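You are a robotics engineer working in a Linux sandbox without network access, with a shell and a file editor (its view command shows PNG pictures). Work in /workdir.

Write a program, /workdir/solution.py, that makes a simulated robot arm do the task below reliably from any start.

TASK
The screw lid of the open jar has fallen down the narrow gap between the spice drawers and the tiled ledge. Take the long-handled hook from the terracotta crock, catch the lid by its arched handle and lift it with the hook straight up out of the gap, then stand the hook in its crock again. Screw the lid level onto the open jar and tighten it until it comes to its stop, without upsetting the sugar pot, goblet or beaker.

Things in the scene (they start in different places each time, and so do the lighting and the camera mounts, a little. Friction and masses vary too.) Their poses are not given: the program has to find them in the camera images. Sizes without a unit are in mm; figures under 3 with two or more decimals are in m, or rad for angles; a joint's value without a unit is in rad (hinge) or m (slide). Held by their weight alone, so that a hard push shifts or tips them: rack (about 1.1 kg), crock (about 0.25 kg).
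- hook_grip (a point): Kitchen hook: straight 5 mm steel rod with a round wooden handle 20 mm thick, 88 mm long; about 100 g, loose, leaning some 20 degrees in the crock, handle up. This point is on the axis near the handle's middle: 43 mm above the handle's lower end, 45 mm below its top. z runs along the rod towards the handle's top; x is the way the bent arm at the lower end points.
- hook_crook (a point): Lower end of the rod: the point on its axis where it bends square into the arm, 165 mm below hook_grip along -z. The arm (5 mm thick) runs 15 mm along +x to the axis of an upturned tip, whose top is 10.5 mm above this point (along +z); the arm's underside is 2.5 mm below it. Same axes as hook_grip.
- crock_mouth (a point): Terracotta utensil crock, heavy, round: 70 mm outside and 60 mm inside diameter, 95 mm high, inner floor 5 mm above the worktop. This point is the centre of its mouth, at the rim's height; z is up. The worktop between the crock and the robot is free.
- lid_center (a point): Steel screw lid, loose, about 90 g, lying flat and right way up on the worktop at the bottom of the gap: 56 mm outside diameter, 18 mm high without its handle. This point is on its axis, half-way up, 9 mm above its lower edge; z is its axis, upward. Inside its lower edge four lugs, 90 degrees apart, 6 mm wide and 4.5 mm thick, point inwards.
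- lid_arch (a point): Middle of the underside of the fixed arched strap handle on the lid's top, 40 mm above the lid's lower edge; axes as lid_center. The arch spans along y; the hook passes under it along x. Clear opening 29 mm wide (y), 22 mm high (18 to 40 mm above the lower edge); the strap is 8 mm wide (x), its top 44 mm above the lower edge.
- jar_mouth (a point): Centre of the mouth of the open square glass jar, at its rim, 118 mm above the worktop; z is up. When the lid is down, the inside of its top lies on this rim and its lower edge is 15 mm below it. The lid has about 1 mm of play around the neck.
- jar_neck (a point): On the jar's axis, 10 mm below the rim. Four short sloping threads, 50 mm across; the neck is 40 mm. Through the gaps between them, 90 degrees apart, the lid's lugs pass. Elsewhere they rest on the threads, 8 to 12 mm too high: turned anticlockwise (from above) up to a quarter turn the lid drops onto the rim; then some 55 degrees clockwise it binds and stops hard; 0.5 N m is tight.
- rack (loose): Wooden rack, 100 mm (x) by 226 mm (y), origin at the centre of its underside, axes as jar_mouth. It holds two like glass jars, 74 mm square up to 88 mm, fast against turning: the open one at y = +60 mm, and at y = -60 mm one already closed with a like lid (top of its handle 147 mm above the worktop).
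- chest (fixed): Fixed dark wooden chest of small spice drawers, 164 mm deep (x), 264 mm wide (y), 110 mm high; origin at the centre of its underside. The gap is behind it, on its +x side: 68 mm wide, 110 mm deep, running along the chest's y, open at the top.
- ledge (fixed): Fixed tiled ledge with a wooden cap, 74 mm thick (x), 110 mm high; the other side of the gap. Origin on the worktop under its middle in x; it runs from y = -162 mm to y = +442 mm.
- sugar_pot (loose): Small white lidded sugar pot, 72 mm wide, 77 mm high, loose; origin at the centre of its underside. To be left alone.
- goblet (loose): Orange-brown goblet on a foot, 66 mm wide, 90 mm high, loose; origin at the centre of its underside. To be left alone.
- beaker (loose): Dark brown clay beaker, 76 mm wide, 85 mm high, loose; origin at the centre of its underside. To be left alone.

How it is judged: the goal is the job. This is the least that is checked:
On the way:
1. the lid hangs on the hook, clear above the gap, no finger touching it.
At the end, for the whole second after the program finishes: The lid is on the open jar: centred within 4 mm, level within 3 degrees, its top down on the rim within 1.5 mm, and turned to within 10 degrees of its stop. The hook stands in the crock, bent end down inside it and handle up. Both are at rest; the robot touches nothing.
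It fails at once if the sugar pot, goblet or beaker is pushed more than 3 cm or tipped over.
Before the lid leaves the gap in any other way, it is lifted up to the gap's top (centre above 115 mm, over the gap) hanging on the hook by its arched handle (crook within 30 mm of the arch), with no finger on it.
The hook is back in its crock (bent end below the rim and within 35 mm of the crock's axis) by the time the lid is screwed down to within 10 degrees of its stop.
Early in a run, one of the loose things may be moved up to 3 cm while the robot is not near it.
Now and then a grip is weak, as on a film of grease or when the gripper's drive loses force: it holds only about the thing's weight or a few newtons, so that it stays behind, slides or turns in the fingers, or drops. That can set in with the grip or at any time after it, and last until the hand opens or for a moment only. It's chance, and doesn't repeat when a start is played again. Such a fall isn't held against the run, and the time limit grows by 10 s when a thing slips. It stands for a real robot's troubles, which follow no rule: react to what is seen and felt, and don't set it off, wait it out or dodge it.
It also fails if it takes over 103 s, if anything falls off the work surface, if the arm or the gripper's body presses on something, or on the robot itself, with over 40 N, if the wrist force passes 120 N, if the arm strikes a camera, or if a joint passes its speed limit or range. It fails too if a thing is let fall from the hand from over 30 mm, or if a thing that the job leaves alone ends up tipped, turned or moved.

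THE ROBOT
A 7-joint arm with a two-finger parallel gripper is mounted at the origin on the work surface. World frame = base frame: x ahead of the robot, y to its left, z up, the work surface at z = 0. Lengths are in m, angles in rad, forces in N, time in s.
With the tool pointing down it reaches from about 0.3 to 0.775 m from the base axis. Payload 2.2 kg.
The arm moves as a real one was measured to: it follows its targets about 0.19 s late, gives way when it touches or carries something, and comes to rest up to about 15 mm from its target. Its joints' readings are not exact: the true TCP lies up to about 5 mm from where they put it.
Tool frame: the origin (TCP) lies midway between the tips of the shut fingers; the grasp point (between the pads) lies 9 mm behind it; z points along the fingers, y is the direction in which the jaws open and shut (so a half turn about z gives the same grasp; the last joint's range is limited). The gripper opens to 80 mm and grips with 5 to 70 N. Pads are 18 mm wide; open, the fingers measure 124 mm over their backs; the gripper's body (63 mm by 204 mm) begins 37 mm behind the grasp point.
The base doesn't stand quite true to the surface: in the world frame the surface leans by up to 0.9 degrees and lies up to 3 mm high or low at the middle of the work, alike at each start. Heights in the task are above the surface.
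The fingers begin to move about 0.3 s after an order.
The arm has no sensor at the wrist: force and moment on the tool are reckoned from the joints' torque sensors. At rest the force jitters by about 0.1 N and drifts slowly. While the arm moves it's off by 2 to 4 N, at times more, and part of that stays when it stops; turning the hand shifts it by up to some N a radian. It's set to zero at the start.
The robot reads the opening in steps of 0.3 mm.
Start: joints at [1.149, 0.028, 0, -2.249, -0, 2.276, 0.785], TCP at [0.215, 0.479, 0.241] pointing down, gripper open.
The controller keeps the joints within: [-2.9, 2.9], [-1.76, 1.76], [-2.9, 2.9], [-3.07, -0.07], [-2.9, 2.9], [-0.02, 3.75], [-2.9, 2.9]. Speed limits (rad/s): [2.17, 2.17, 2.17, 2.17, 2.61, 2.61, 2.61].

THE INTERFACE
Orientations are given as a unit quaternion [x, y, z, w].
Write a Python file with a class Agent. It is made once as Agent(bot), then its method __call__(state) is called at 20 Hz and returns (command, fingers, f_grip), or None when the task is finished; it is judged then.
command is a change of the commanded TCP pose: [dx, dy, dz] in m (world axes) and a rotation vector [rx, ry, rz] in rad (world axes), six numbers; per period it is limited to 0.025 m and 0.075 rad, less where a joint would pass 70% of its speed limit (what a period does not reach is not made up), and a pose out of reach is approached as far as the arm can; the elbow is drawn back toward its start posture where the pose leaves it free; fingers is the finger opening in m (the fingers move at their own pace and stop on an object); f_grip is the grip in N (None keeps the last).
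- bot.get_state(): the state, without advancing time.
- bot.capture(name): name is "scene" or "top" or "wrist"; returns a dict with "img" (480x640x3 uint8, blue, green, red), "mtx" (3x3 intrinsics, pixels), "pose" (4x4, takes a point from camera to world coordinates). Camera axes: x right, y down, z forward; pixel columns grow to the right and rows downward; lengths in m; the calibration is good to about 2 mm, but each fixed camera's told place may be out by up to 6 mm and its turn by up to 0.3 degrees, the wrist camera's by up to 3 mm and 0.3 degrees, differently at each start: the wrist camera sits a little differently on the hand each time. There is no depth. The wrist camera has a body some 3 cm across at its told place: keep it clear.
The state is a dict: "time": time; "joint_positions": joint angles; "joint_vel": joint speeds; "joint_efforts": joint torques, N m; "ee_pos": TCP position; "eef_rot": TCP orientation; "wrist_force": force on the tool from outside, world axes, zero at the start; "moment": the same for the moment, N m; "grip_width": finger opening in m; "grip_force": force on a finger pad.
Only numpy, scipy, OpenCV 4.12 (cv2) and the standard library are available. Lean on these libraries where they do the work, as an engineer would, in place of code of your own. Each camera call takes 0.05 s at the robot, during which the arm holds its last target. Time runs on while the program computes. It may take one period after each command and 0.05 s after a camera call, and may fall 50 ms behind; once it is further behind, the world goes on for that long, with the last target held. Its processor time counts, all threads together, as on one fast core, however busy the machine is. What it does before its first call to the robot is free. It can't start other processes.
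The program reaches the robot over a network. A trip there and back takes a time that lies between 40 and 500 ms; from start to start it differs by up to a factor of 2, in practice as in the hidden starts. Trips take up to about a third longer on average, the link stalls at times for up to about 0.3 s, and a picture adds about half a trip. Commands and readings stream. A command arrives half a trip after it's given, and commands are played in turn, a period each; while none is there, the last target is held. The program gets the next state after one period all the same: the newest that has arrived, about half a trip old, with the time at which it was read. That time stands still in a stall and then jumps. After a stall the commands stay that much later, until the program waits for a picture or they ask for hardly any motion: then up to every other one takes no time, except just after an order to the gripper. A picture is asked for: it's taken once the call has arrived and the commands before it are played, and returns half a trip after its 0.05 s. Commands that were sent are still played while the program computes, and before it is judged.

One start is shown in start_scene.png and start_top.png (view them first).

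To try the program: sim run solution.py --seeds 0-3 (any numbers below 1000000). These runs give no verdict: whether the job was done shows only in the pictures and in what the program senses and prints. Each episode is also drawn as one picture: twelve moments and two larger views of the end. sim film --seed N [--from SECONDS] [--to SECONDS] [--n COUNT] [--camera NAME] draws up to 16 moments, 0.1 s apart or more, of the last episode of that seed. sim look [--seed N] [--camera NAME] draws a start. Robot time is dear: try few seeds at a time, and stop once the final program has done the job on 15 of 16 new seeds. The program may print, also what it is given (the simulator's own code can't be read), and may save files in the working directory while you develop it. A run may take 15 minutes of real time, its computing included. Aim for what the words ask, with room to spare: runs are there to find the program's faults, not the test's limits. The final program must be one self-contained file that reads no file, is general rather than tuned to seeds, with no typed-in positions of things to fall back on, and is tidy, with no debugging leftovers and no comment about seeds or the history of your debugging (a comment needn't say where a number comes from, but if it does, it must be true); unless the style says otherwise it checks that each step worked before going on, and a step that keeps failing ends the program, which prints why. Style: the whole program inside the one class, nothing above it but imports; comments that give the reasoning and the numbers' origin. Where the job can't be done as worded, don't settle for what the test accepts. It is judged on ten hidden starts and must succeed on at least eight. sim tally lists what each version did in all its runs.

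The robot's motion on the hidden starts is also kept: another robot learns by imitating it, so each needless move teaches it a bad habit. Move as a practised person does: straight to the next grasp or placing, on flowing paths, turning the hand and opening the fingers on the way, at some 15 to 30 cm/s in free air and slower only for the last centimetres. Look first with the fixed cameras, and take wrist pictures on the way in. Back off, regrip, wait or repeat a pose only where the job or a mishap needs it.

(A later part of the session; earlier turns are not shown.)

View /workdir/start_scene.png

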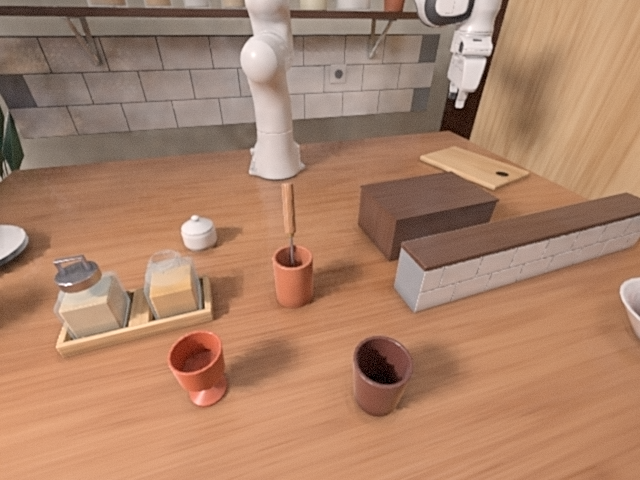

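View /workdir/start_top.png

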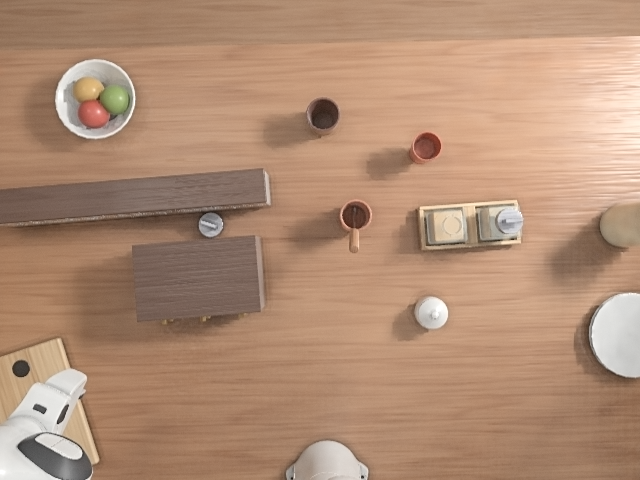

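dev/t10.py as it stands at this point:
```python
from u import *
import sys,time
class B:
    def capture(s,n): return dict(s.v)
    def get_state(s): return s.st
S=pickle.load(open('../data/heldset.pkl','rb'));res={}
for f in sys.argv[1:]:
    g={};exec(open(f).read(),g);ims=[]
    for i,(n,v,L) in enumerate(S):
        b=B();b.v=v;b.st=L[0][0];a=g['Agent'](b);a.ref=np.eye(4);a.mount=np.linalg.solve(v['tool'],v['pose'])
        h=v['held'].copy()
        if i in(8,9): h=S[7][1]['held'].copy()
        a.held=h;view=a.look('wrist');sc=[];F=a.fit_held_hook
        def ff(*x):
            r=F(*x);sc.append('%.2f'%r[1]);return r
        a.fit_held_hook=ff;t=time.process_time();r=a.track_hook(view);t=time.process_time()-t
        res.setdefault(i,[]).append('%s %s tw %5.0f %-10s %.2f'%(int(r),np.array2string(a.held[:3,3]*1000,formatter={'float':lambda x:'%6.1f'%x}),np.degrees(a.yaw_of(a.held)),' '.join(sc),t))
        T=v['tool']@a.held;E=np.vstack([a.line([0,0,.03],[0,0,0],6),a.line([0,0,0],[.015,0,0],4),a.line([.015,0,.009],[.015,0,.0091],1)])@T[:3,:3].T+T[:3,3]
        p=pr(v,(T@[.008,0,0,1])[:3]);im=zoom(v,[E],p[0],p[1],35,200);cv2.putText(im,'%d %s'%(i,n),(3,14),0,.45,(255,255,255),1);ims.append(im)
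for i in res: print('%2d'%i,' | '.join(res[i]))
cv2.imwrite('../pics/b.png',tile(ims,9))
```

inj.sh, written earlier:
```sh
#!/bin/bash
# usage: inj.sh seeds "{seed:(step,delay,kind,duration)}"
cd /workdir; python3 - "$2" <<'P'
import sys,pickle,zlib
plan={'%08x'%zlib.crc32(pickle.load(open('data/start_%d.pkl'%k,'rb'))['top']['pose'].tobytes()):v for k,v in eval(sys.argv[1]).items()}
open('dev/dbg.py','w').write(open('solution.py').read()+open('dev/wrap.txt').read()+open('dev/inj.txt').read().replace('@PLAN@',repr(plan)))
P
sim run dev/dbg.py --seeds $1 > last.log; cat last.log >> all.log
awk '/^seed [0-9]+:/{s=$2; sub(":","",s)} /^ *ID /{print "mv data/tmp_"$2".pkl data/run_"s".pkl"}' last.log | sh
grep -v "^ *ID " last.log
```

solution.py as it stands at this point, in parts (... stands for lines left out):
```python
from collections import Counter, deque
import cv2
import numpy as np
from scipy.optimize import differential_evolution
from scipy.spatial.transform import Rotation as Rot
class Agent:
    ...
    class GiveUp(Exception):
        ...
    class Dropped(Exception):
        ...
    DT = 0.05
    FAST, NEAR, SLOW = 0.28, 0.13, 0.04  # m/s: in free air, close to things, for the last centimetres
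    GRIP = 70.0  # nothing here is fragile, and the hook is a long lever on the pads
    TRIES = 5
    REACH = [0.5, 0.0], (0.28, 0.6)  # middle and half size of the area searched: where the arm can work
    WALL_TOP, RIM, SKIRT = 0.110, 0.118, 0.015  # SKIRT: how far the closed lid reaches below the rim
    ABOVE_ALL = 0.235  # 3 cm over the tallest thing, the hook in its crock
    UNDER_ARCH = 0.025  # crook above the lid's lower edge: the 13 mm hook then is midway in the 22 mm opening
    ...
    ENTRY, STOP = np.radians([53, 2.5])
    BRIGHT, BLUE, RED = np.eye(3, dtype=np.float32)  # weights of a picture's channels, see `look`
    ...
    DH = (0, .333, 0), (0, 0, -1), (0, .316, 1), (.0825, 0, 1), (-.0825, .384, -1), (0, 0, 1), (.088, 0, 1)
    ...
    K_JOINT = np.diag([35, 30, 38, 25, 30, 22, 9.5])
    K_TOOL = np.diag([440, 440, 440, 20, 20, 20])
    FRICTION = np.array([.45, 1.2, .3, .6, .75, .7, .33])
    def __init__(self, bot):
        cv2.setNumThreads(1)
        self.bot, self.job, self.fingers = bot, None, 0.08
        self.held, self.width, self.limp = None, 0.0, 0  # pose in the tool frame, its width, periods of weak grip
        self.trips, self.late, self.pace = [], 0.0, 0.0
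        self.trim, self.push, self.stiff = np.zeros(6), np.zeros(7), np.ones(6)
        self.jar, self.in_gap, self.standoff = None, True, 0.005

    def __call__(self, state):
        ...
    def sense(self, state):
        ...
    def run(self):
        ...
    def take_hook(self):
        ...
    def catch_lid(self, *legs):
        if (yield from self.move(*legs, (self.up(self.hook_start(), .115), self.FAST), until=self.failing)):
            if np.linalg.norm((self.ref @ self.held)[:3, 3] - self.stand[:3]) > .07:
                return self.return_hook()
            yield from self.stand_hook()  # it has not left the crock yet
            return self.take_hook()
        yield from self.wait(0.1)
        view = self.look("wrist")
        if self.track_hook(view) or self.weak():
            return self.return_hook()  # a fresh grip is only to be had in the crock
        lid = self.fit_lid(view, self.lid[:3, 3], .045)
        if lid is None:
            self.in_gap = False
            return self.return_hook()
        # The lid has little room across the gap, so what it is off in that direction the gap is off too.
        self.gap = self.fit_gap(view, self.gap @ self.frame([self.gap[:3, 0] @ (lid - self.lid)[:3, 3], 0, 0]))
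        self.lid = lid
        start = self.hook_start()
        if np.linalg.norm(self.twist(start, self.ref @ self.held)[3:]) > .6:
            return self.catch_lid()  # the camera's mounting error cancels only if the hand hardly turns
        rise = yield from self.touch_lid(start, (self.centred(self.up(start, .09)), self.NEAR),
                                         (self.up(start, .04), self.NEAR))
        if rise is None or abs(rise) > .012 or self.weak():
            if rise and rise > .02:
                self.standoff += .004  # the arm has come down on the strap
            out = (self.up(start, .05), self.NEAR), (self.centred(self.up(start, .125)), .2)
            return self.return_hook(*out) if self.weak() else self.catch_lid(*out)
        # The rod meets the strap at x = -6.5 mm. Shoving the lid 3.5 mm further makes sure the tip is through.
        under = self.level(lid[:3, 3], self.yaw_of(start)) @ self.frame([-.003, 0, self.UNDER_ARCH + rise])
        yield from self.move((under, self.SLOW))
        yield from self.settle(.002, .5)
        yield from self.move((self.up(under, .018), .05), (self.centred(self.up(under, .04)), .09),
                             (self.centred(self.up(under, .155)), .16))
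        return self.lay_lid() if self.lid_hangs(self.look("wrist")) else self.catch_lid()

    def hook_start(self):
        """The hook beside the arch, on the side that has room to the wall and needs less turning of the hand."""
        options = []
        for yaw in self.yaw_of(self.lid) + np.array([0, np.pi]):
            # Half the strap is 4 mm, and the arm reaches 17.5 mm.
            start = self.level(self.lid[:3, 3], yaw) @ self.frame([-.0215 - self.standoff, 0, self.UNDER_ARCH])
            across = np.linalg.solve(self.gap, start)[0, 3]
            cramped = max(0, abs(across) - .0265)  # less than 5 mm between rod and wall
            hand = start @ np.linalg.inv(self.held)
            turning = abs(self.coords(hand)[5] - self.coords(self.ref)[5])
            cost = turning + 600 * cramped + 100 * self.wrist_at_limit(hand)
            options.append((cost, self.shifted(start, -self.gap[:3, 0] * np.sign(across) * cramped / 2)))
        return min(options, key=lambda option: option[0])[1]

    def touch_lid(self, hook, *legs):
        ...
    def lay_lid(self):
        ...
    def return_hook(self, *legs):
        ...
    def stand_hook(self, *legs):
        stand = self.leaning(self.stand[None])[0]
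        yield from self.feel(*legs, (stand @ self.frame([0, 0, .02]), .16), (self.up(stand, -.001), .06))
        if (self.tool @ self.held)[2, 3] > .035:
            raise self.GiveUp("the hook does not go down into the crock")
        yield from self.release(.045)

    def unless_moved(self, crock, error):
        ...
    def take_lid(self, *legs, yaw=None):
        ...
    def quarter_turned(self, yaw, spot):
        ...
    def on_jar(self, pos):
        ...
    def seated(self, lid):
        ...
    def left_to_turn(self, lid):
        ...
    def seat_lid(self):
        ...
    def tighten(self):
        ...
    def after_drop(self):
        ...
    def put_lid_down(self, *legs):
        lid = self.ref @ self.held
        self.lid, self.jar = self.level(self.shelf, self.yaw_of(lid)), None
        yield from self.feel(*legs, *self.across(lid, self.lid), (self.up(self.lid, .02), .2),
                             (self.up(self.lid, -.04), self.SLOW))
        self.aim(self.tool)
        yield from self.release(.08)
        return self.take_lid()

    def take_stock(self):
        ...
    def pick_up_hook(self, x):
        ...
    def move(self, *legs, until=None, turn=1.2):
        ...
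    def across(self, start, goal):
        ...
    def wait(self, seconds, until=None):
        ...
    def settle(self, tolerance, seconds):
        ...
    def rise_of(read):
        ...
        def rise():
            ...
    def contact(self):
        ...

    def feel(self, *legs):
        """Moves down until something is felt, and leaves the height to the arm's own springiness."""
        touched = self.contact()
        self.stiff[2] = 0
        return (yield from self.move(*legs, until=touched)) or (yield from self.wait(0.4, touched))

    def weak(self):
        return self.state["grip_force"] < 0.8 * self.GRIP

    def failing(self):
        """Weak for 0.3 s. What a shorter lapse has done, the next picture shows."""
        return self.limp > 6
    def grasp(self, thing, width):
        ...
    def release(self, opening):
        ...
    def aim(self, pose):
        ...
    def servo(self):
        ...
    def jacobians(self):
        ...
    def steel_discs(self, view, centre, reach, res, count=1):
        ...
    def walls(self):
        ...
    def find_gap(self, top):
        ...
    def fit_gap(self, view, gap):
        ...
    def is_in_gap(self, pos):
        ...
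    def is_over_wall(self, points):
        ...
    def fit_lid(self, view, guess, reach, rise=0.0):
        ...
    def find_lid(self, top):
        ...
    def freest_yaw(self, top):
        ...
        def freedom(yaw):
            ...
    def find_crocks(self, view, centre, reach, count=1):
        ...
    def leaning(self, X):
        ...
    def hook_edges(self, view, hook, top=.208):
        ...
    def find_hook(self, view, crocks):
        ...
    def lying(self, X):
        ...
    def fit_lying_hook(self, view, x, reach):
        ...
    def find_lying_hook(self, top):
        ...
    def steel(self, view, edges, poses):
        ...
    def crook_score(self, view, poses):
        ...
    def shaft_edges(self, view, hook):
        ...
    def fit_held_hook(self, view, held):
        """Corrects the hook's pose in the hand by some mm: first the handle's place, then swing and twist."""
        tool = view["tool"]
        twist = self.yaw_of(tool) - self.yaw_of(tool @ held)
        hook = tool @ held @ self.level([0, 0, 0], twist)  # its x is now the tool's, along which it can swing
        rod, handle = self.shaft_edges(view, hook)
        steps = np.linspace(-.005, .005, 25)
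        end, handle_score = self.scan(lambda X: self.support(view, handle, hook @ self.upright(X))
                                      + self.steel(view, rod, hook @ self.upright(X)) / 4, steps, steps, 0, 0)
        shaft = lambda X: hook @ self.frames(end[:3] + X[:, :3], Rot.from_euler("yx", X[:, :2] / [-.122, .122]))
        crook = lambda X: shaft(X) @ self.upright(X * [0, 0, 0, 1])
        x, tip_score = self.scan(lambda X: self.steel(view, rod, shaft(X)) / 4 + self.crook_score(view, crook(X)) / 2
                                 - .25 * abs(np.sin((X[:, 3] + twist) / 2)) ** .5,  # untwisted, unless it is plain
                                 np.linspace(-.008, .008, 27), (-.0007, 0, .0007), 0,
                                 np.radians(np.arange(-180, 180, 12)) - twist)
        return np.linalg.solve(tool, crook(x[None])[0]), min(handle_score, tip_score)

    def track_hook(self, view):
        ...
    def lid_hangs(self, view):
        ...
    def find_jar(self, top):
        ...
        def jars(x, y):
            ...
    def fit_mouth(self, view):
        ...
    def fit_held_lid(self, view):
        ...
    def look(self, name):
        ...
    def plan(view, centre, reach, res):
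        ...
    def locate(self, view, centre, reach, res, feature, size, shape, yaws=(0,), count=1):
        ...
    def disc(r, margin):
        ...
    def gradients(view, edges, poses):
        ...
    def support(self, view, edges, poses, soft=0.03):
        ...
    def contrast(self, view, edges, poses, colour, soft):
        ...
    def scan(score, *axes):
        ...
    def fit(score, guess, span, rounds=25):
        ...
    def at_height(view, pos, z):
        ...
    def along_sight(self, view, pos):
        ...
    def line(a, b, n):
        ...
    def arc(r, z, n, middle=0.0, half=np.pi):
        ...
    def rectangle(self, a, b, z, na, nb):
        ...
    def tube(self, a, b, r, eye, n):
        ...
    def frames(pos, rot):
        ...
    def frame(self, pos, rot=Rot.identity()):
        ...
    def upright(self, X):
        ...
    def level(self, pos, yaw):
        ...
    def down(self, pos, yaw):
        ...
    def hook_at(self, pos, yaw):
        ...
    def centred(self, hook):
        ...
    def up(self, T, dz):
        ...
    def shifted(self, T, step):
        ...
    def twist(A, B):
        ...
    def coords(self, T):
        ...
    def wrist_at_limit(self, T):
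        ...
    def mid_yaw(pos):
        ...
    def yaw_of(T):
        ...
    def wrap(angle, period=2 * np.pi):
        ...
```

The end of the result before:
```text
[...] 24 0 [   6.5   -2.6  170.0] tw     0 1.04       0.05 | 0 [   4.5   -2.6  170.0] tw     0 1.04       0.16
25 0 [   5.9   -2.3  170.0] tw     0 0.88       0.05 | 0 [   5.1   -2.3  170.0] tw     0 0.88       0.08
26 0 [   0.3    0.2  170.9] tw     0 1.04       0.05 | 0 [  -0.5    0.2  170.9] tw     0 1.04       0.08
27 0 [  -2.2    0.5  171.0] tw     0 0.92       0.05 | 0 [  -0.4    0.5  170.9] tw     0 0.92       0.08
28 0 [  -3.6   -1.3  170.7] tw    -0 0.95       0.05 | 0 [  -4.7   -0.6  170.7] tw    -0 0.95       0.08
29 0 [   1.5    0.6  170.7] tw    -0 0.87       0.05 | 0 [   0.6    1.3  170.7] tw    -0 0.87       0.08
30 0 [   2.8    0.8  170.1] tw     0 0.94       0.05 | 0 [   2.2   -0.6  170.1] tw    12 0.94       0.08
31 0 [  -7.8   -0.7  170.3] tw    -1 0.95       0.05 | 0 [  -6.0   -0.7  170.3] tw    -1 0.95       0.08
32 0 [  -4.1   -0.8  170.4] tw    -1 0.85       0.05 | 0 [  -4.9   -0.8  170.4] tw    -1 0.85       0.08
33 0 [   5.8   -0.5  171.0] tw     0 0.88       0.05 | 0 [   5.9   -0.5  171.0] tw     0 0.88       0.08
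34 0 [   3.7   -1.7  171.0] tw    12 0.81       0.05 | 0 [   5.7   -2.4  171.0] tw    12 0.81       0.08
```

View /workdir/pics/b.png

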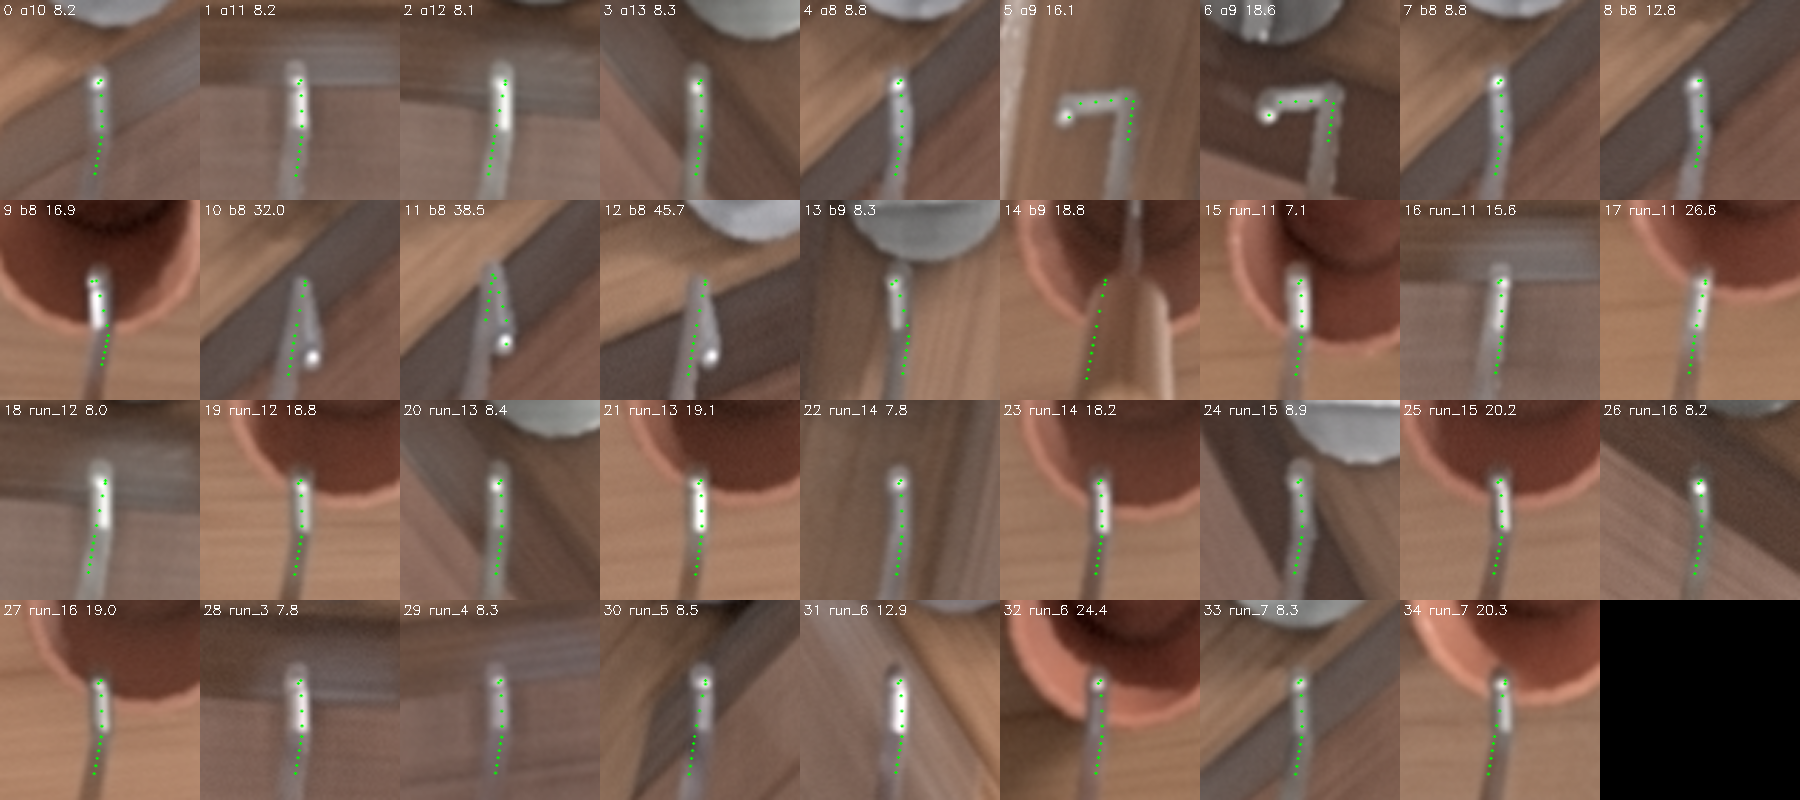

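```bash
cd /workdir && python3 - <<'P'
s=open('dev/try.py').read()
s=s.replace("poses, self.BRIGHT, .1)","poses, self.BRIGHT, .25)").replace("+ 2 * glint","+ 5 * glint")
s=s.replace("np.linspace(-.018, .018, 51), (-.0007, 0, .0007), 0,","np.linspace(-.018, .018, 41), np.linspace(-.0016, .0016, 5), 0,")
s=s.replace("- 400 * X[:, 0] ** 2,","- 200 * X[:, 0] ** 2,")
open('dev/try2.py','w').write(s)
P
cd dev; python3 t10.py try.py try2.py
```

View /workdir/pics/b.png

```text
 0 0 [   4.1    0.1  171.4] tw     0 0.95       0.13 | 0 [   4.3    0.1  171.4] tw     0 0.95       0.23
 1 0 [   2.2    0.0  170.4] tw     0 0.86       0.12 | 0 [   2.6   -0.1  170.4] tw     0 0.86       0.23
 2 0 [  -0.6   -0.4  170.5] tw    12 1.00       0.13 | 0 [  -0.6    1.2  170.5] tw     0 1.00       0.23
 3 0 [  -0.9    0.4  171.2] tw     0 1.04       0.13 | 0 [  -1.1   -0.5  171.2] tw     0 1.04       0.23
 4 0 [   2.3   -1.1  169.8] tw    -0 0.98       0.14 | 0 [   2.3   -1.2  169.8] tw    -0 0.98       0.23
 5 0 [  -5.8   -0.2  174.2] tw   -96 0.86       0.13 | 0 [  -5.8   -1.1  174.2] tw   -96 0.86       0.23
 6 0 [  -7.9   -0.8  174.2] tw   -92 0.93       0.14 | 0 [  -4.9   -1.6  174.2] tw  -104 0.93       0.23
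 7 0 [   1.7   -1.2  169.8] tw    -0 0.98       0.13 | 0 [   2.4   -1.3  169.8] tw    -0 0.98       0.23
 8 0 [ -11.0   -0.3  169.8] tw    -0 0.97       0.13 | 0 [ -11.5   -1.2  169.8] tw    -0 0.97       0.23
 9 0 [ -12.0   -0.1  169.8] tw   -12 0.92       0.13 | 0 [ -12.0   -0.1  169.8] tw   -12 0.92       0.23
10 0 [ -11.3   -0.4  169.0] tw    12 0.63 0.90  0.41 | 0 [  -0.4    1.6  171.3] tw   168 0.63 0.61  0.66
11 0 [   1.4    1.4  165.1] tw   168 0.88       0.13 | 0 [   1.8    1.5  165.1] tw   168 0.88       0.23
12 0 [ -11.9    0.0  165.0] tw    12 0.91       0.13 | 0 [  -0.3    1.6  165.5] tw   168 0.91       0.23
13 0 [   0.0    0.4  170.1] tw   -12 0.91       0.13 | 0 [  -0.2    0.3  170.1] tw   -12 0.91       0.23
14 0 [   6.5   -1.9  163.9] tw    12 0.27 0.27  0.42 | 0 [   6.1   -1.8  163.9] tw    12 0.27 0.27  0.66
15 0 [   1.3   -0.0  170.3] tw     0 0.90       0.13 | 0 [   1.3    0.7  170.3] tw     0 0.90       0.23
16 0 [   0.7    0.9  170.8] tw    -0 0.88       0.13 | 0 [   1.3   -0.7  170.8] tw    12 0.88       0.23
17 0 [   1.2   -0.9  170.8] tw    12 0.97       0.13 | 0 [   1.2   -1.0  170.8] tw    12 0.97       0.23
18 0 [  -1.3   -0.3  170.4] tw    12 0.99       0.13 | 0 [  -0.9    1.3  170.4] tw     0 0.99       0.23
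19 0 [  -0.5    1.1  170.4] tw     0 0.97       0.13 | 0 [  -1.4    2.0  170.4] tw     0 0.97       0.23
20 0 [  -1.8    0.5  170.9] tw     0 1.03       0.15 | 0 [  -2.1   -0.4  170.9] tw     0 1.03       0.23
21 0 [  -1.4    0.8  170.9] tw     0 0.95       0.18 | 0 [  -1.5    0.9  170.9] tw     0 0.95       0.23
22 0 [  -1.1    0.6  171.1] tw    -0 0.89       0.18 | 0 [  -1.3    0.5  171.1] tw    -0 0.89       0.23
23 0 [  -1.7    0.4  171.1] tw    -0 0.90       0.18 | 0 [  -2.7    1.3  171.1] tw    -0 0.90       0.23
24 0 [   4.5   -2.6  170.0] tw     0 1.04       0.18 | 0 [   4.3   -2.7  170.0] tw     0 1.04       0.23
25 0 [   5.1   -2.3  170.0] tw     0 0.88       0.18 | 0 [   4.7   -1.4  170.1] tw     0 0.88       0.23
26 0 [  -0.5    0.2  170.9] tw     0 1.04       0.18 | 0 [  -0.7    0.3  170.9] tw     0 1.04       0.23
27 0 [  -0.4    0.5  170.9] tw     0 0.92       0.18 | 0 [  -0.6    0.6  170.9] tw     0 0.92       0.24
28 0 [  -4.7   -0.6  170.7] tw    -0 0.95       0.18 | 0 [  -4.6   -0.6  170.7] tw    -0 0.95       0.24
29 0 [   0.6    1.3  170.7] tw    -0 0.87       0.17 | 0 [   1.1    1.3  170.7] tw    -0 0.87       0.23
30 0 [   2.2   -0.6  170.1] tw    12 0.94       0.10 | 0 [   2.4   -0.7  170.1] tw    12 0.94       0.23
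31 0 [  -6.0   -0.7  170.3] tw    -1 0.95       0.12 | 0 [  -6.0   -0.8  170.3] tw    -1 0.95       0.23
32 0 [  -4.9   -0.8  170.4] tw    -1 0.85       0.17 | 0 [  -5.1   -0.8  170.4] tw    -1 0.85       0.23
33 0 [   5.9   -0.5  171.0] tw     0 0.88       0.18 | 0 [   5.4   -0.6  171.0] tw     0 0.88       0.23
34 0 [   5.7   -2.4  171.0] tw    12 0.81       0.18 | 0 [   5.0   -0.1  171.0] tw     0 0.81       0.24
```

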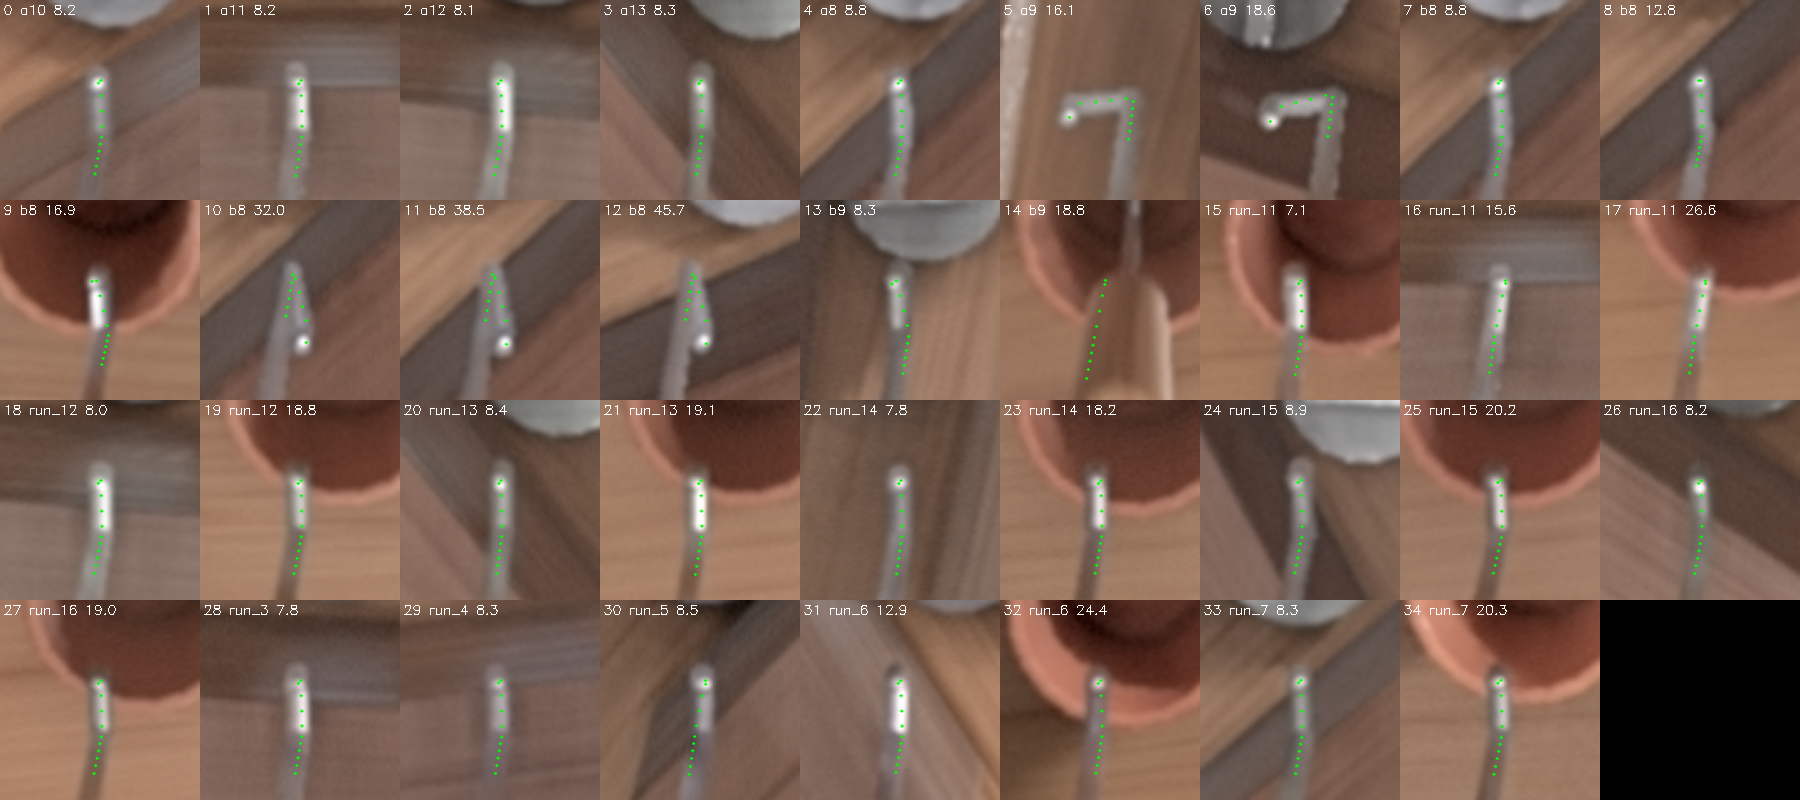

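```bash
cd /workdir && cp dev/try2.py solution.py && python3 - <<'P'
s=open('solution.py').read()
def rep(a,b,n=1):
    global s
    assert s.count(a)==n,(a,s.count(a))
    s=s.replace(a,b)
a=s.index("        x, tip_score = self.scan("); b=s.index("        return np.linalg.solve(tool, crook(x[None])[0])")
s=s[:a]+'''        # It is taken to be untwisted and in line with the handle, unless the picture is plain about it.
        unlikely = lambda X: .25 * abs(np.sin((X[:, 3] + twist) / 2)) ** .5 + 200 * X[:, 0] ** 2
        x, tip_score = self.scan(lambda X: self.steel(view, rod, shaft(X)) / 4 + self.crook_score(view, crook(X)) / 2
                                 - unlikely(X), np.linspace(-.018, .018, 41), np.linspace(-.0016, .0016, 5), 0,
                                 np.radians([0, *range(24, 340, 12)]) - twist)
'''+s[b:]
rep('''            if rise and rise > .02:
                self.standoff += .004  # the arm has come down on the strap
            out = (self.up(start, .05), self.NEAR), (self.centred(self.up(start, .125)), .2)
            return self.return_hook(*out) if self.weak() else self.catch_lid(*out)
''','''            # 26 mm too high is the strap's top. Any other height, or that one twice, means that the hook has
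            # slid down in the fingers, which the camera, looking along it, can miss.
            slid = rise is not None and rise > .012
            if slid and abs(rise - .026) < .005 and not self.hit_strap:
                slid, self.hit_strap = False, True
            if slid:
                self.held = self.held @ self.frame([0, 0, -rise])
            out = (self.up(start, .05), self.NEAR), (self.centred(self.up(start, .125)), .2)
            return self.return_hook(*out) if slid or self.weak() else self.catch_lid(*out)
''')
rep("self.jar, self.in_gap, self.standoff = None, True, 0.005","self.jar, self.in_gap, self.hit_strap = None, True, False")
rep('''        options = []
        for yaw in self.yaw_of(self.lid) + np.array([0, np.pi]):
            # Half the strap is 4 mm, and the arm reaches 17.5 mm.
            start = self.level(self.lid[:3, 3], yaw) @ self.frame([-.0215 - self.standoff, 0, self.UNDER_ARCH])
''','''        back = .004 + .0175 + (.009 if self.hit_strap else .005)  # half the strap, the arm's reach, a margin
        options = []
        for yaw in self.yaw_of(self.lid) + np.array([0, np.pi]):
            start = self.level(self.lid[:3, 3], yaw) @ self.frame([-back, 0, self.UNDER_ARCH])
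''')
rep('''            yield from self.stand_hook()  # it has not left the crock yet
''','''            yield from self.wait(self.BRAKING)  # it has not left the crock yet
            yield from self.stand_hook()
''')
rep('''        yield from self.feel(*legs, (stand @ self.frame([0, 0, .02]), .16), (self.up(stand, -.001), .06))
        if (self.tool @ self.held)[2, 3] > .035:
            raise self.GiveUp("the hook does not go down into the crock")
        yield from self.release(.045)
''','''        yield from self.set_down(stand, .045, *legs, (stand @ self.frame([0, 0, .02]), .16),
                                 (self.up(stand, -.001), .06))
''')
rep('''        yield from self.feel(*legs, *self.across(lid, self.lid), (self.up(self.lid, .02), .2),
                             (self.up(self.lid, -.04), self.SLOW))
        self.aim(self.tool)
        yield from self.release(.08)
''','''        yield from self.wait(self.BRAKING)
        yield from self.set_down(self.lid, .08, *legs, *self.across(lid, self.lid), (self.up(self.lid, .02), .2),
                                 (self.up(self.lid, -.04), self.SLOW))
''')
rep('''    def weak(self):''','''    def set_down(self, place, opening, *legs):
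        """Lowers the thing held and lets go. A touch well above its place may have been the arm's own jolt, and
        is believed only when felt again from rest."""
        height = lambda: (self.tool @ self.held - place)[2, 3]
        yield from self.feel(*legs)
        if height() > .012:
            self.aim(self.tool)
            yield from self.wait(self.BRAKING)
            yield from self.feel((legs[-1][0], self.SLOW))
        if height() > .045:  # more than a slide in the fingers can explain
            raise self.GiveUp("something is in the way of setting down")
        self.aim(self.tool)
        yield from self.release(opening)

    def weak(self):''')
rep('''    TRIES = 5
''','''    BRAKING = 0.5  # s for the arm to halt after a move is cut short; until then its force reading is no use
    TRIES = 5
''')
open('solution.py','w').write(s)
P
cd dev; python3 t10.py ../solution.py | awk '{printf "%s ", $0; if (NR%2==0) print ""}'; cd ..
./inj.sh 6-9 "{6:('catch_lid',.05,30,9),7:('seat_lid',.05,30,9),8:('touch_lid',1.0,'drop',.3),9:('lay_lid',1.3,'drop',.4)}" | cut -c1-170 | grep -vE "find_gap|find_crocks|lid_hangs|fit_gap"; sim tally | tail -4
```

```text
 0 0 [   4.3    0.1  171.4] tw     0 0.95       0.14  1 0 [   2.6   -0.1  170.4] tw     0 0.86       0.10 
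 2 0 [  -0.6    1.2  170.5] tw     0 1.00       0.10  3 0 [  -1.1   -0.5  171.2] tw     0 1.04       0.09 
 4 0 [   2.3   -1.2  169.8] tw    -0 0.98       0.09  5 0 [  -5.8   -1.1  174.2] tw   -96 0.86       0.09 
 6 0 [  -4.9   -1.6  174.2] tw  -104 0.93       0.09  7 0 [   2.4   -1.3  169.8] tw    -0 0.98       0.10 
 8 0 [ -11.5   -1.2  169.8] tw    -0 0.97       0.09  9 0 [ -12.0   -1.7  169.8] tw    -0 0.92       0.09 
10 0 [  -0.4    1.6  171.3] tw   168 0.63 0.61  0.28 11 0 [   1.8    1.5  165.1] tw   168 0.88       0.09 
12 0 [  -0.3    1.6  165.5] tw   168 0.91       0.09 13 0 [   3.4   -0.5  170.1] tw    -0 0.91       0.09 
14 0 [   6.1   -1.8  163.9] tw    12 0.27 0.27  0.28 15 0 [   1.3    0.7  170.3] tw     0 0.90       0.10 
16 0 [   0.4    1.7  170.8] tw    -0 0.88       0.09 17 0 [   1.2    1.4  170.8] tw    -0 0.97       0.09 
18 0 [  -0.9    1.3  170.4] tw     0 0.99       0.09 19 0 [  -1.4    2.0  170.4] tw     0 0.97       0.09 
20 0 [  -2.1   -0.4  170.9] tw     0 1.03       0.10 21 0 [  -1.5    0.9  170.9] tw     0 0.95       0.09 
22 0 [  -1.3    0.5  171.1] tw    -0 0.89       0.09 23 0 [  -2.7    1.3  171.1] tw    -0 0.90       0.09 
24 0 [   4.3   -2.7  170.0] tw     0 1.04       0.09 25 0 [   4.7   -1.4  170.1] tw     0 0.88       0.09 
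26 0 [  -0.7    0.3  170.9] tw     0 1.04       0.09 27 0 [  -0.6    0.6  170.9] tw     0 0.92       0.10 
28 0 [  -4.6   -0.6  170.7] tw    -0 0.95       0.09 29 0 [   1.1    1.3  170.7] tw    -0 0.87       0.09 
30 0 [   2.4    1.7  170.1] tw     0 0.94       0.09 31 0 [  -6.0   -0.8  170.3] tw    -1 0.95       0.09 
32 0 [  -5.1   -0.8  170.4] tw    -1 0.85       0.09 33 0 [   5.4   -0.6  171.0] tw     0 0.88       0.09 
34 0 [   5.0   -0.1  171.0] tw     0 0.81       0.09 seed 6: ran (45.7 s, 0.7 s of it while the program computed)
  peaks (forces smoothed over 0.04 s; joint_speed as a share of its limit): {'wrist_N': 13.73, 'joint_speed': 0.56}
  printed:
    0.42   fit_lid <[ 0.5671  0.1918 -0.    ] yaw 60.0> L0.39 0.72 0.81 0.81 
    0.42   find_hook [ 0.5821 -0.0665 -0.      3.0463  0.3205  0.0331] 0.44 0.75 0.66 
    3.62   find_hook [ 0.5866 -0.0663  0.      3.0894  0.4636 -0.0305] 0.77 0.68 
    5.58 grasp -> True 
    5.58 take_hook -> catch_lid 
    5.67 INJECT ('catch_lid', 0.05, 30, 9)
    5.88 WEAK True 29.92837712634355
    7.92 feel -> False <[ 0.6019 -0.0698  0.0063] yaw -4.7>
    7.92 WEAK False 29.923437852412462
    8.53 set_down -> None 
    8.53 stand_hook -> None 
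    8.53 catch_lid -> take_hook 
    9.58   find_hook [ 0.5862 -0.0653 -0.      3.2045  0.4557 -0.1037] 0.68 0.69 
    11.46 grasp -> True 
    11.46 take_hook -> catch_lid 
    14.27   fit_held_hook (<[-0.0035  0.0001  0.1706] yaw -0.3>, 0.9388) 0.94 1.71 <[-0.0014 -0.0016  0.1706] yaw -0.3>
    14.27   track_hook False 0.94 1.71 
    14.27   fit_lid <[ 0.5775  0.1889 -0.    ] yaw 62.3> L0.52 0.68 0.82 0.83 
    16.35 feel -> True <[0.5662 0.1653 0.0188] yaw 62.0>
    17.30 touch_lid -> -0.001712 
    20.40 catch_lid -> lay_lid 
    22.61 feel -> True <[0.4502 0.1863 0.1285] yaw 16.4>
    23.10 touch_lid -> -0.001964 
    23.10 lay_lid -> return_hook 
    25.65   fit_held_hook (<[-0.0026 -0.0003  0.1706] yaw -0.3>, 0.8589) 0.86 1.62 <[-0.0035  0.0001  0.1706] yaw -0.3>
    25.65   track_hook False 0.86 1.62 
    27.98 feel -> False <[ 0.5953 -0.0631  0.0071] yaw -6.4>
    28.58 set_down -> None 
    28.58 stand_hook -> None 
    28.58 return_hook -> take_lid 
    30.63   find_hook [ 0.5827 -0.0664 -0.      2.9266  0.4712  0.1568] 0.76 0.65 
    30.63   find_jar <[ 0.5029 -0.2393  0.118 ] yaw 9.9> L0.45 0.77 
    31.02   fit_lid <[0.4561 0.1925 0.108 ] yaw 17.0> L0.33 0.49 0.65 0.69 
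    32.92 grasp -> True 
    32.92 take_lid -> seat_lid 
    36.08   fit_mouth [ 0.5052 -0.2392  0.1183] L0.01 0.67 
    36.08   fit_held_lid <[0.0007 0.0012 0.0057] yaw 0.0> 0.66 <[0.0006 0.0001 0.0073] yaw 0.0>
    40.12 feel -> True <[ 0.505  -0.2389  0.1019] yaw -27.1>
    40.12 seat_lid -> tighten 
    44.19   fit_lid <[ 0.5068 -0.2392  0.1018] yaw 101.8> L0.46 0.44 0.84 0.86 
    44.19 tighten -> None final [ 0.0016 -0.     -0.0015] rel 2.0
seed 7: ran (46.4 s, 0.88 s of it while the program computed)
  peaks (forces smoothed over 0.04 s; joint_speed as a share of its limit): {'wrist_N': 14.43, 'joint_speed': 0.63}
  printed:
    0.36   fit_lid <[ 0.5733  0.2766 -0.    ] yaw 135.7> L0.35 0.73 0.74 0.75 
    0.36   find_hook [ 0.6401 -0.0202  0.      3.8357  0.4176  0.0625] 0.41 0.72 0.36 0.63 
    3.53   find_hook [ 0.64   -0.021  -0.      3.9059  0.3929 -0.0318] 0.61 0.67 
    5.37 grasp -> True 
    5.37 take_hook -> catch_lid 
    8.28   fit_held_hook (<[0.0063 0.0002 0.1711] yaw 0.1>, 0.8569) 0.86 1.84 <[-0.0004 -0.0006  0.1711] yaw 0.1>
    8.28   track_hook False 0.86 1.84 
    8.28   fit_lid <[0.5832 0.2771 0.    ] yaw 137.2> L0.43 0.67 0.8 0.8 
    10.19 feel -> True <[0.5647 0.2924 0.0234] yaw -43.0>
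    11.04 touch_lid -> 0.002875 
    14.53 catch_lid -> lay_lid 
    16.68 feel -> True <[0.4516 0.2365 0.1324] yaw -0.2>
    17.53 touch_lid -> 0.001876 
    17.53 lay_lid -> return_hook 
    20.26   fit_held_hook (<[0.0059 0.0002 0.1711] yaw 0.1>, 0.8203) 0.82 1.8 <[0.0063 0.0002 0.1711] yaw 0.1>
    20.26   track_hook False 0.82 1.8 
    22.59 feel -> True <[ 0.6498 -0.0189  0.0101] yaw -1.8>
    23.13 set_down -> None 
    23.13 stand_hook -> None 
    23.13 return_hook -> take_lid 
    25.26   find_hook [ 0.6347 -0.0171  0.      3.1743  0.396   0.0022] 0.72 0.65 
    25.26   find_jar <[ 0.4928 -0.2857  0.118 ] yaw 2.1> L0.47 0.71 
    25.55   fit_lid <[0.4559 0.2362 0.11  ] yaw 179.4> L0.46 0.55 0.57 0.77 
    27.45 grasp -> True 
    27.45 take_lid -> seat_lid 
    27.55 INJECT ('seat_lid', 0.05, 30, 9)
    27.70 WEAK True 29.994352312060073
    28.00 seat_lid -> put_lid_down 
    29.70 feel -> True <[0.4578 0.2353 0.1099] yaw 177.6>
    29.70 WEAK False 30.00090278335847
    30.25 set_down -> None 
    30.25 put_lid_down -> take_lid 
    31.17   find_hook [ 0.6347 -0.0171 -0.      3.1762  0.4043  0.0105] 0.72 0.64 
    31.17   find_jar <[ 0.4929 -0.2857  0.118 ] yaw 2.2> L0.47 0.72 
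    31.44   fit_lid <[0.459 0.234 0.11 ] yaw 177.4> L0.47 0.57 0.67 0.73 
    33.34 grasp -> True 
    33.34 take_lid -> seat_lid 
    36.76   fit_mouth [ 0.4949 -0.2843  0.1166] L0.02 0.7 
    36.76   fit_held_lid <[-0.0035 -0.0004  0.0068] yaw 179.9> 0.61 <[-0.0006  0.0004  0.0055] yaw 179.9>
    40.77 feel -> True <[ 0.4947 -0.2843  0.1007] yaw 145.2>
    40.77 seat_lid -> tighten 
    44.91   fit_lid <[ 0.4976 -0.2861  0.1008] yaw 93.3> L0.38 0.42 0.87 0.88 
    44.91 tighten -> None final [ 0.0027 -0.0018 -0.0008] rel 1.2
seed 8: ran (15.24 s, 0.86 s of it while the program computed)
  peaks (forces smoothed over 0.04 s; joint_speed as a share of its limit): {'wrist_N': 2.23, 'joint_speed': 0.61}
  printed:
    0.47   fit_lid <[0.5598 0.301  0.    ] yaw 140.7> L0.40 0.76 0.68 0.69 
    0.47   find_hook [ 0.5974 -0.0364  0.      3.3421  0.4223  0.0692] 0.31 0.75 0.66 
    3.68   find_hook [ 0.5982 -0.0358  0.      3.3601  0.4274 -0.007 ] 0.71 0.73 
    5.66 grasp -> True 
    5.66 take_hook -> catch_lid 
    8.73   fit_held_hook (<[ 0.0019 -0.001   0.1698] yaw -0.1>, 0.9644) 0.96 1.96 <[-0.0005 -0.0001  0.1698] yaw -0.1>
    8.73   track_hook False 0.96 1.96 
    8.73   fit_lid <[0.5657 0.3013 0.    ] yaw 140.8> L0.49 0.68 0.75 0.76 
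    9.51 INJECT ('touch_lid', 1.0, 'drop', 0.3)
    10.01 WEAK True 0.7869746256619692
    10.47 WEAK False 0.0
    10.56 after_drop -> take_stock 
    13.39   find_hook None 0.26 0.32 
    13.39   find_jar <[ 0.5221 -0.2957  0.118 ] yaw -2.9> L0.46 0.77 
    13.39   fit_lid <[0.5643 0.2986 0.    ] yaw 139.6> L0.39 0.76 0.81 0.82 
    13.39   find_lid <[0.5643 0.2986 0.    ] yaw 139.6> L0.39 0.76 0.81 0.82 
    13.39   fit_lying_hook ([0.4904 0.3429 0.11   1.6598], 0.7468) 0.62 0.75 
    13.39   fit_lying_hook ([0.4962 0.2697 0.11   4.783 ], 0.4627) 0.41 0.46 
    13.39   fit_lying_hook ([0.4928 0.3145 0.11   1.6663], 0.493) 0.37 0.49 
    13.39   fit_lying_hook ([0.4992 0.2238 0.11   4.7632], 0.3505) 0.29 0.35 
    13.39   fit_lying_hook ([ 0.5686 -0.0674  0.      0.3946], 0.1325) 0.06 0.13 
    13.39   fit_lying_hook ([ 0.5025 -0.0777  0.      3.5075], 0.06467) 0.05 0.06 
    13.39   find_lying_hook [0.4904 0.3429 0.11   1.6598] 0.05 0.06 
    13.39 take_stock -> pick_up_hook 
    Giving up: the fallen hook is out of the arm's reach
seed 9: ran (47.87 s, 1.1 s of it while the program computed)
  peaks (forces smoothed over 0.04 s; joint_speed as a share of its limit): {'wrist_N': 12.81, 'joint_speed': 0.59}
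  printed:
    0.39   fit_lid <[0.5907 0.2439 0.    ] yaw 104.4> L0.38 0.66 0.82 0.82 
    0.39   find_hook [ 0.6054 -0.0177 -0.      3.6612  0.442  -0.1176] 0.23 0.74 0.71 
    3.45   find_hook [ 0.6034 -0.0274 -0.      3.5438  0.4281 -0.0512] 0.67 0.62 
    5.32 grasp -> True 
    5.32 take_hook -> catch_lid 
    8.31   fit_held_hook (<[0.0012 0.0031 0.1699] yaw -24.1>, 0.9135) 0.91 1.08 <[-0.0003 -0.0002  0.1699] yaw -0.0>
    8.31   track_hook False 0.91 1.08 
    8.31   fit_lid <[0.5917 0.2383 0.    ] yaw 106.7> L0.39 0.65 0.85 0.85 
    10.42 feel -> True <[0.5996 0.214  0.0205] yaw 106.7>
    11.02 touch_lid -> -2.393e-05 
    13.77 catch_lid -> lay_lid 
    14.87 INJECT ('lay_lid', 1.3, 'drop', 0.4)
    15.32 WEAK True 7.62778136178099
    15.87 WEAK False 0.0
    15.96 after_drop -> take_stock 
    18.16   find_hook None 0.13 0.23 
    18.16   find_jar <[ 0.5048 -0.2351  0.118 ] yaw 9.5> L0.51 0.77 
    18.16   fit_lid <[0.4852 0.1902 0.11  ] yaw 53.2> L0.37 0.75 0.73 0.74 
    18.16   find_lid <[0.4852 0.1902 0.11  ] yaw 53.2> L0.37 0.75 0.73 0.74 
    18.16   fit_lying_hook ([ 0.4208  0.0754 -0.      1.8579], 0.494) 0.42 0.49 
    18.16   fit_lying_hook ([ 0.4461 -0.0143 -0.      4.9669], 0.6632) 0.62 0.66 
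    18.16   fit_lying_hook ([ 0.4374  0.018  -0.      1.8404], 0.4) 0.34 0.4 
    18.16   fit_lying_hook ([ 0.4549 -0.0593  0.      4.92  ], 0.4556) 0.3 0.46 
    18.16   fit_lying_hook ([ 0.4128  0.1162 -0.      1.8065], 0.3966) 0.35 0.4 
    18.16   fit_lying_hook ([0.4355 0.0305 0.     5.0194], 0.3744) 0.33 0.37 
    18.16   find_lying_hook [ 0.4461 -0.0143 -0.      4.9669] 0.33 0.37 
    18.16 take_stock -> pick_up_hook 
    22.41   fit_lying_hook ([ 0.44   -0.0177 -0.      4.9947], 0.6679) 0.6 0.67 
    24.97 grasp -> True 
    30.22 feel -> True <[ 0.6046 -0.029   0.0046] yaw -3.0>
    30.81 set_down -> None 
    30.81 stand_hook -> None 
    30.81 pick_up_hook -> take_lid 
    33.07   find_hook [ 0.6026 -0.0217  0.      3.32    0.539   0.0613] 0.74 0.71 
    33.07   find_jar <[ 0.5066 -0.2516  0.118 ] yaw 9.9> L0.52 0.77 
    33.38   fit_lid <[0.4805 0.1857 0.11  ] yaw 56.6> L0.34 0.53 0.69 0.74 
    35.34 grasp -> True 
    35.34 take_lid -> seat_lid 
    38.65   fit_mouth [ 0.5015 -0.257   0.1173] L0.02 0.7 
    38.65   fit_held_lid <[-0.003   0.0021  0.0045] yaw -90.0> 0.67 <[-0.0007  0.0004  0.0048] yaw -90.0>
    42.10 feel -> True <[ 0.5018 -0.2573  0.1026] yaw 63.0>
    42.10 seat_lid -> tighten 
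    46.44   fit_lid <[ 0.5034 -0.2572  0.1008] yaw 9.0> L0.38 0.39 0.7 0.71 
    46.44 tighten -> None final [ 0.0019 -0.0002 -0.0014] rel -0.9
seed 6 drawn, picture: /workdir/pics/film_74_6.png
seed 7 drawn, picture: /workdir/pics/film_74_7.png
seed 8 drawn, picture: /workdir/pics/film_74_8.png
seed 9 drawn, picture: /workdir/pics/film_74_9.png
4 run
version 11, dev/dbg.py: 4 runs, on seeds 10-13; peak wrist force 13 N, highest fall 274 mm, largest shift of a thing to be left alone 0 mm
version 12, dev/dbg.py: 4 runs, on seeds 6-9; peak wrist force 16 N, highest fall 111 mm, largest shift of a thing to be left alone 0 mm
version 13, dev/dbg.py: 4 runs, on seeds 6-9; peak wrist force 14 N, highest fall 200 mm, largest shift of a thing to be left alone 13 mm
The program as it stands hasn't run.
```

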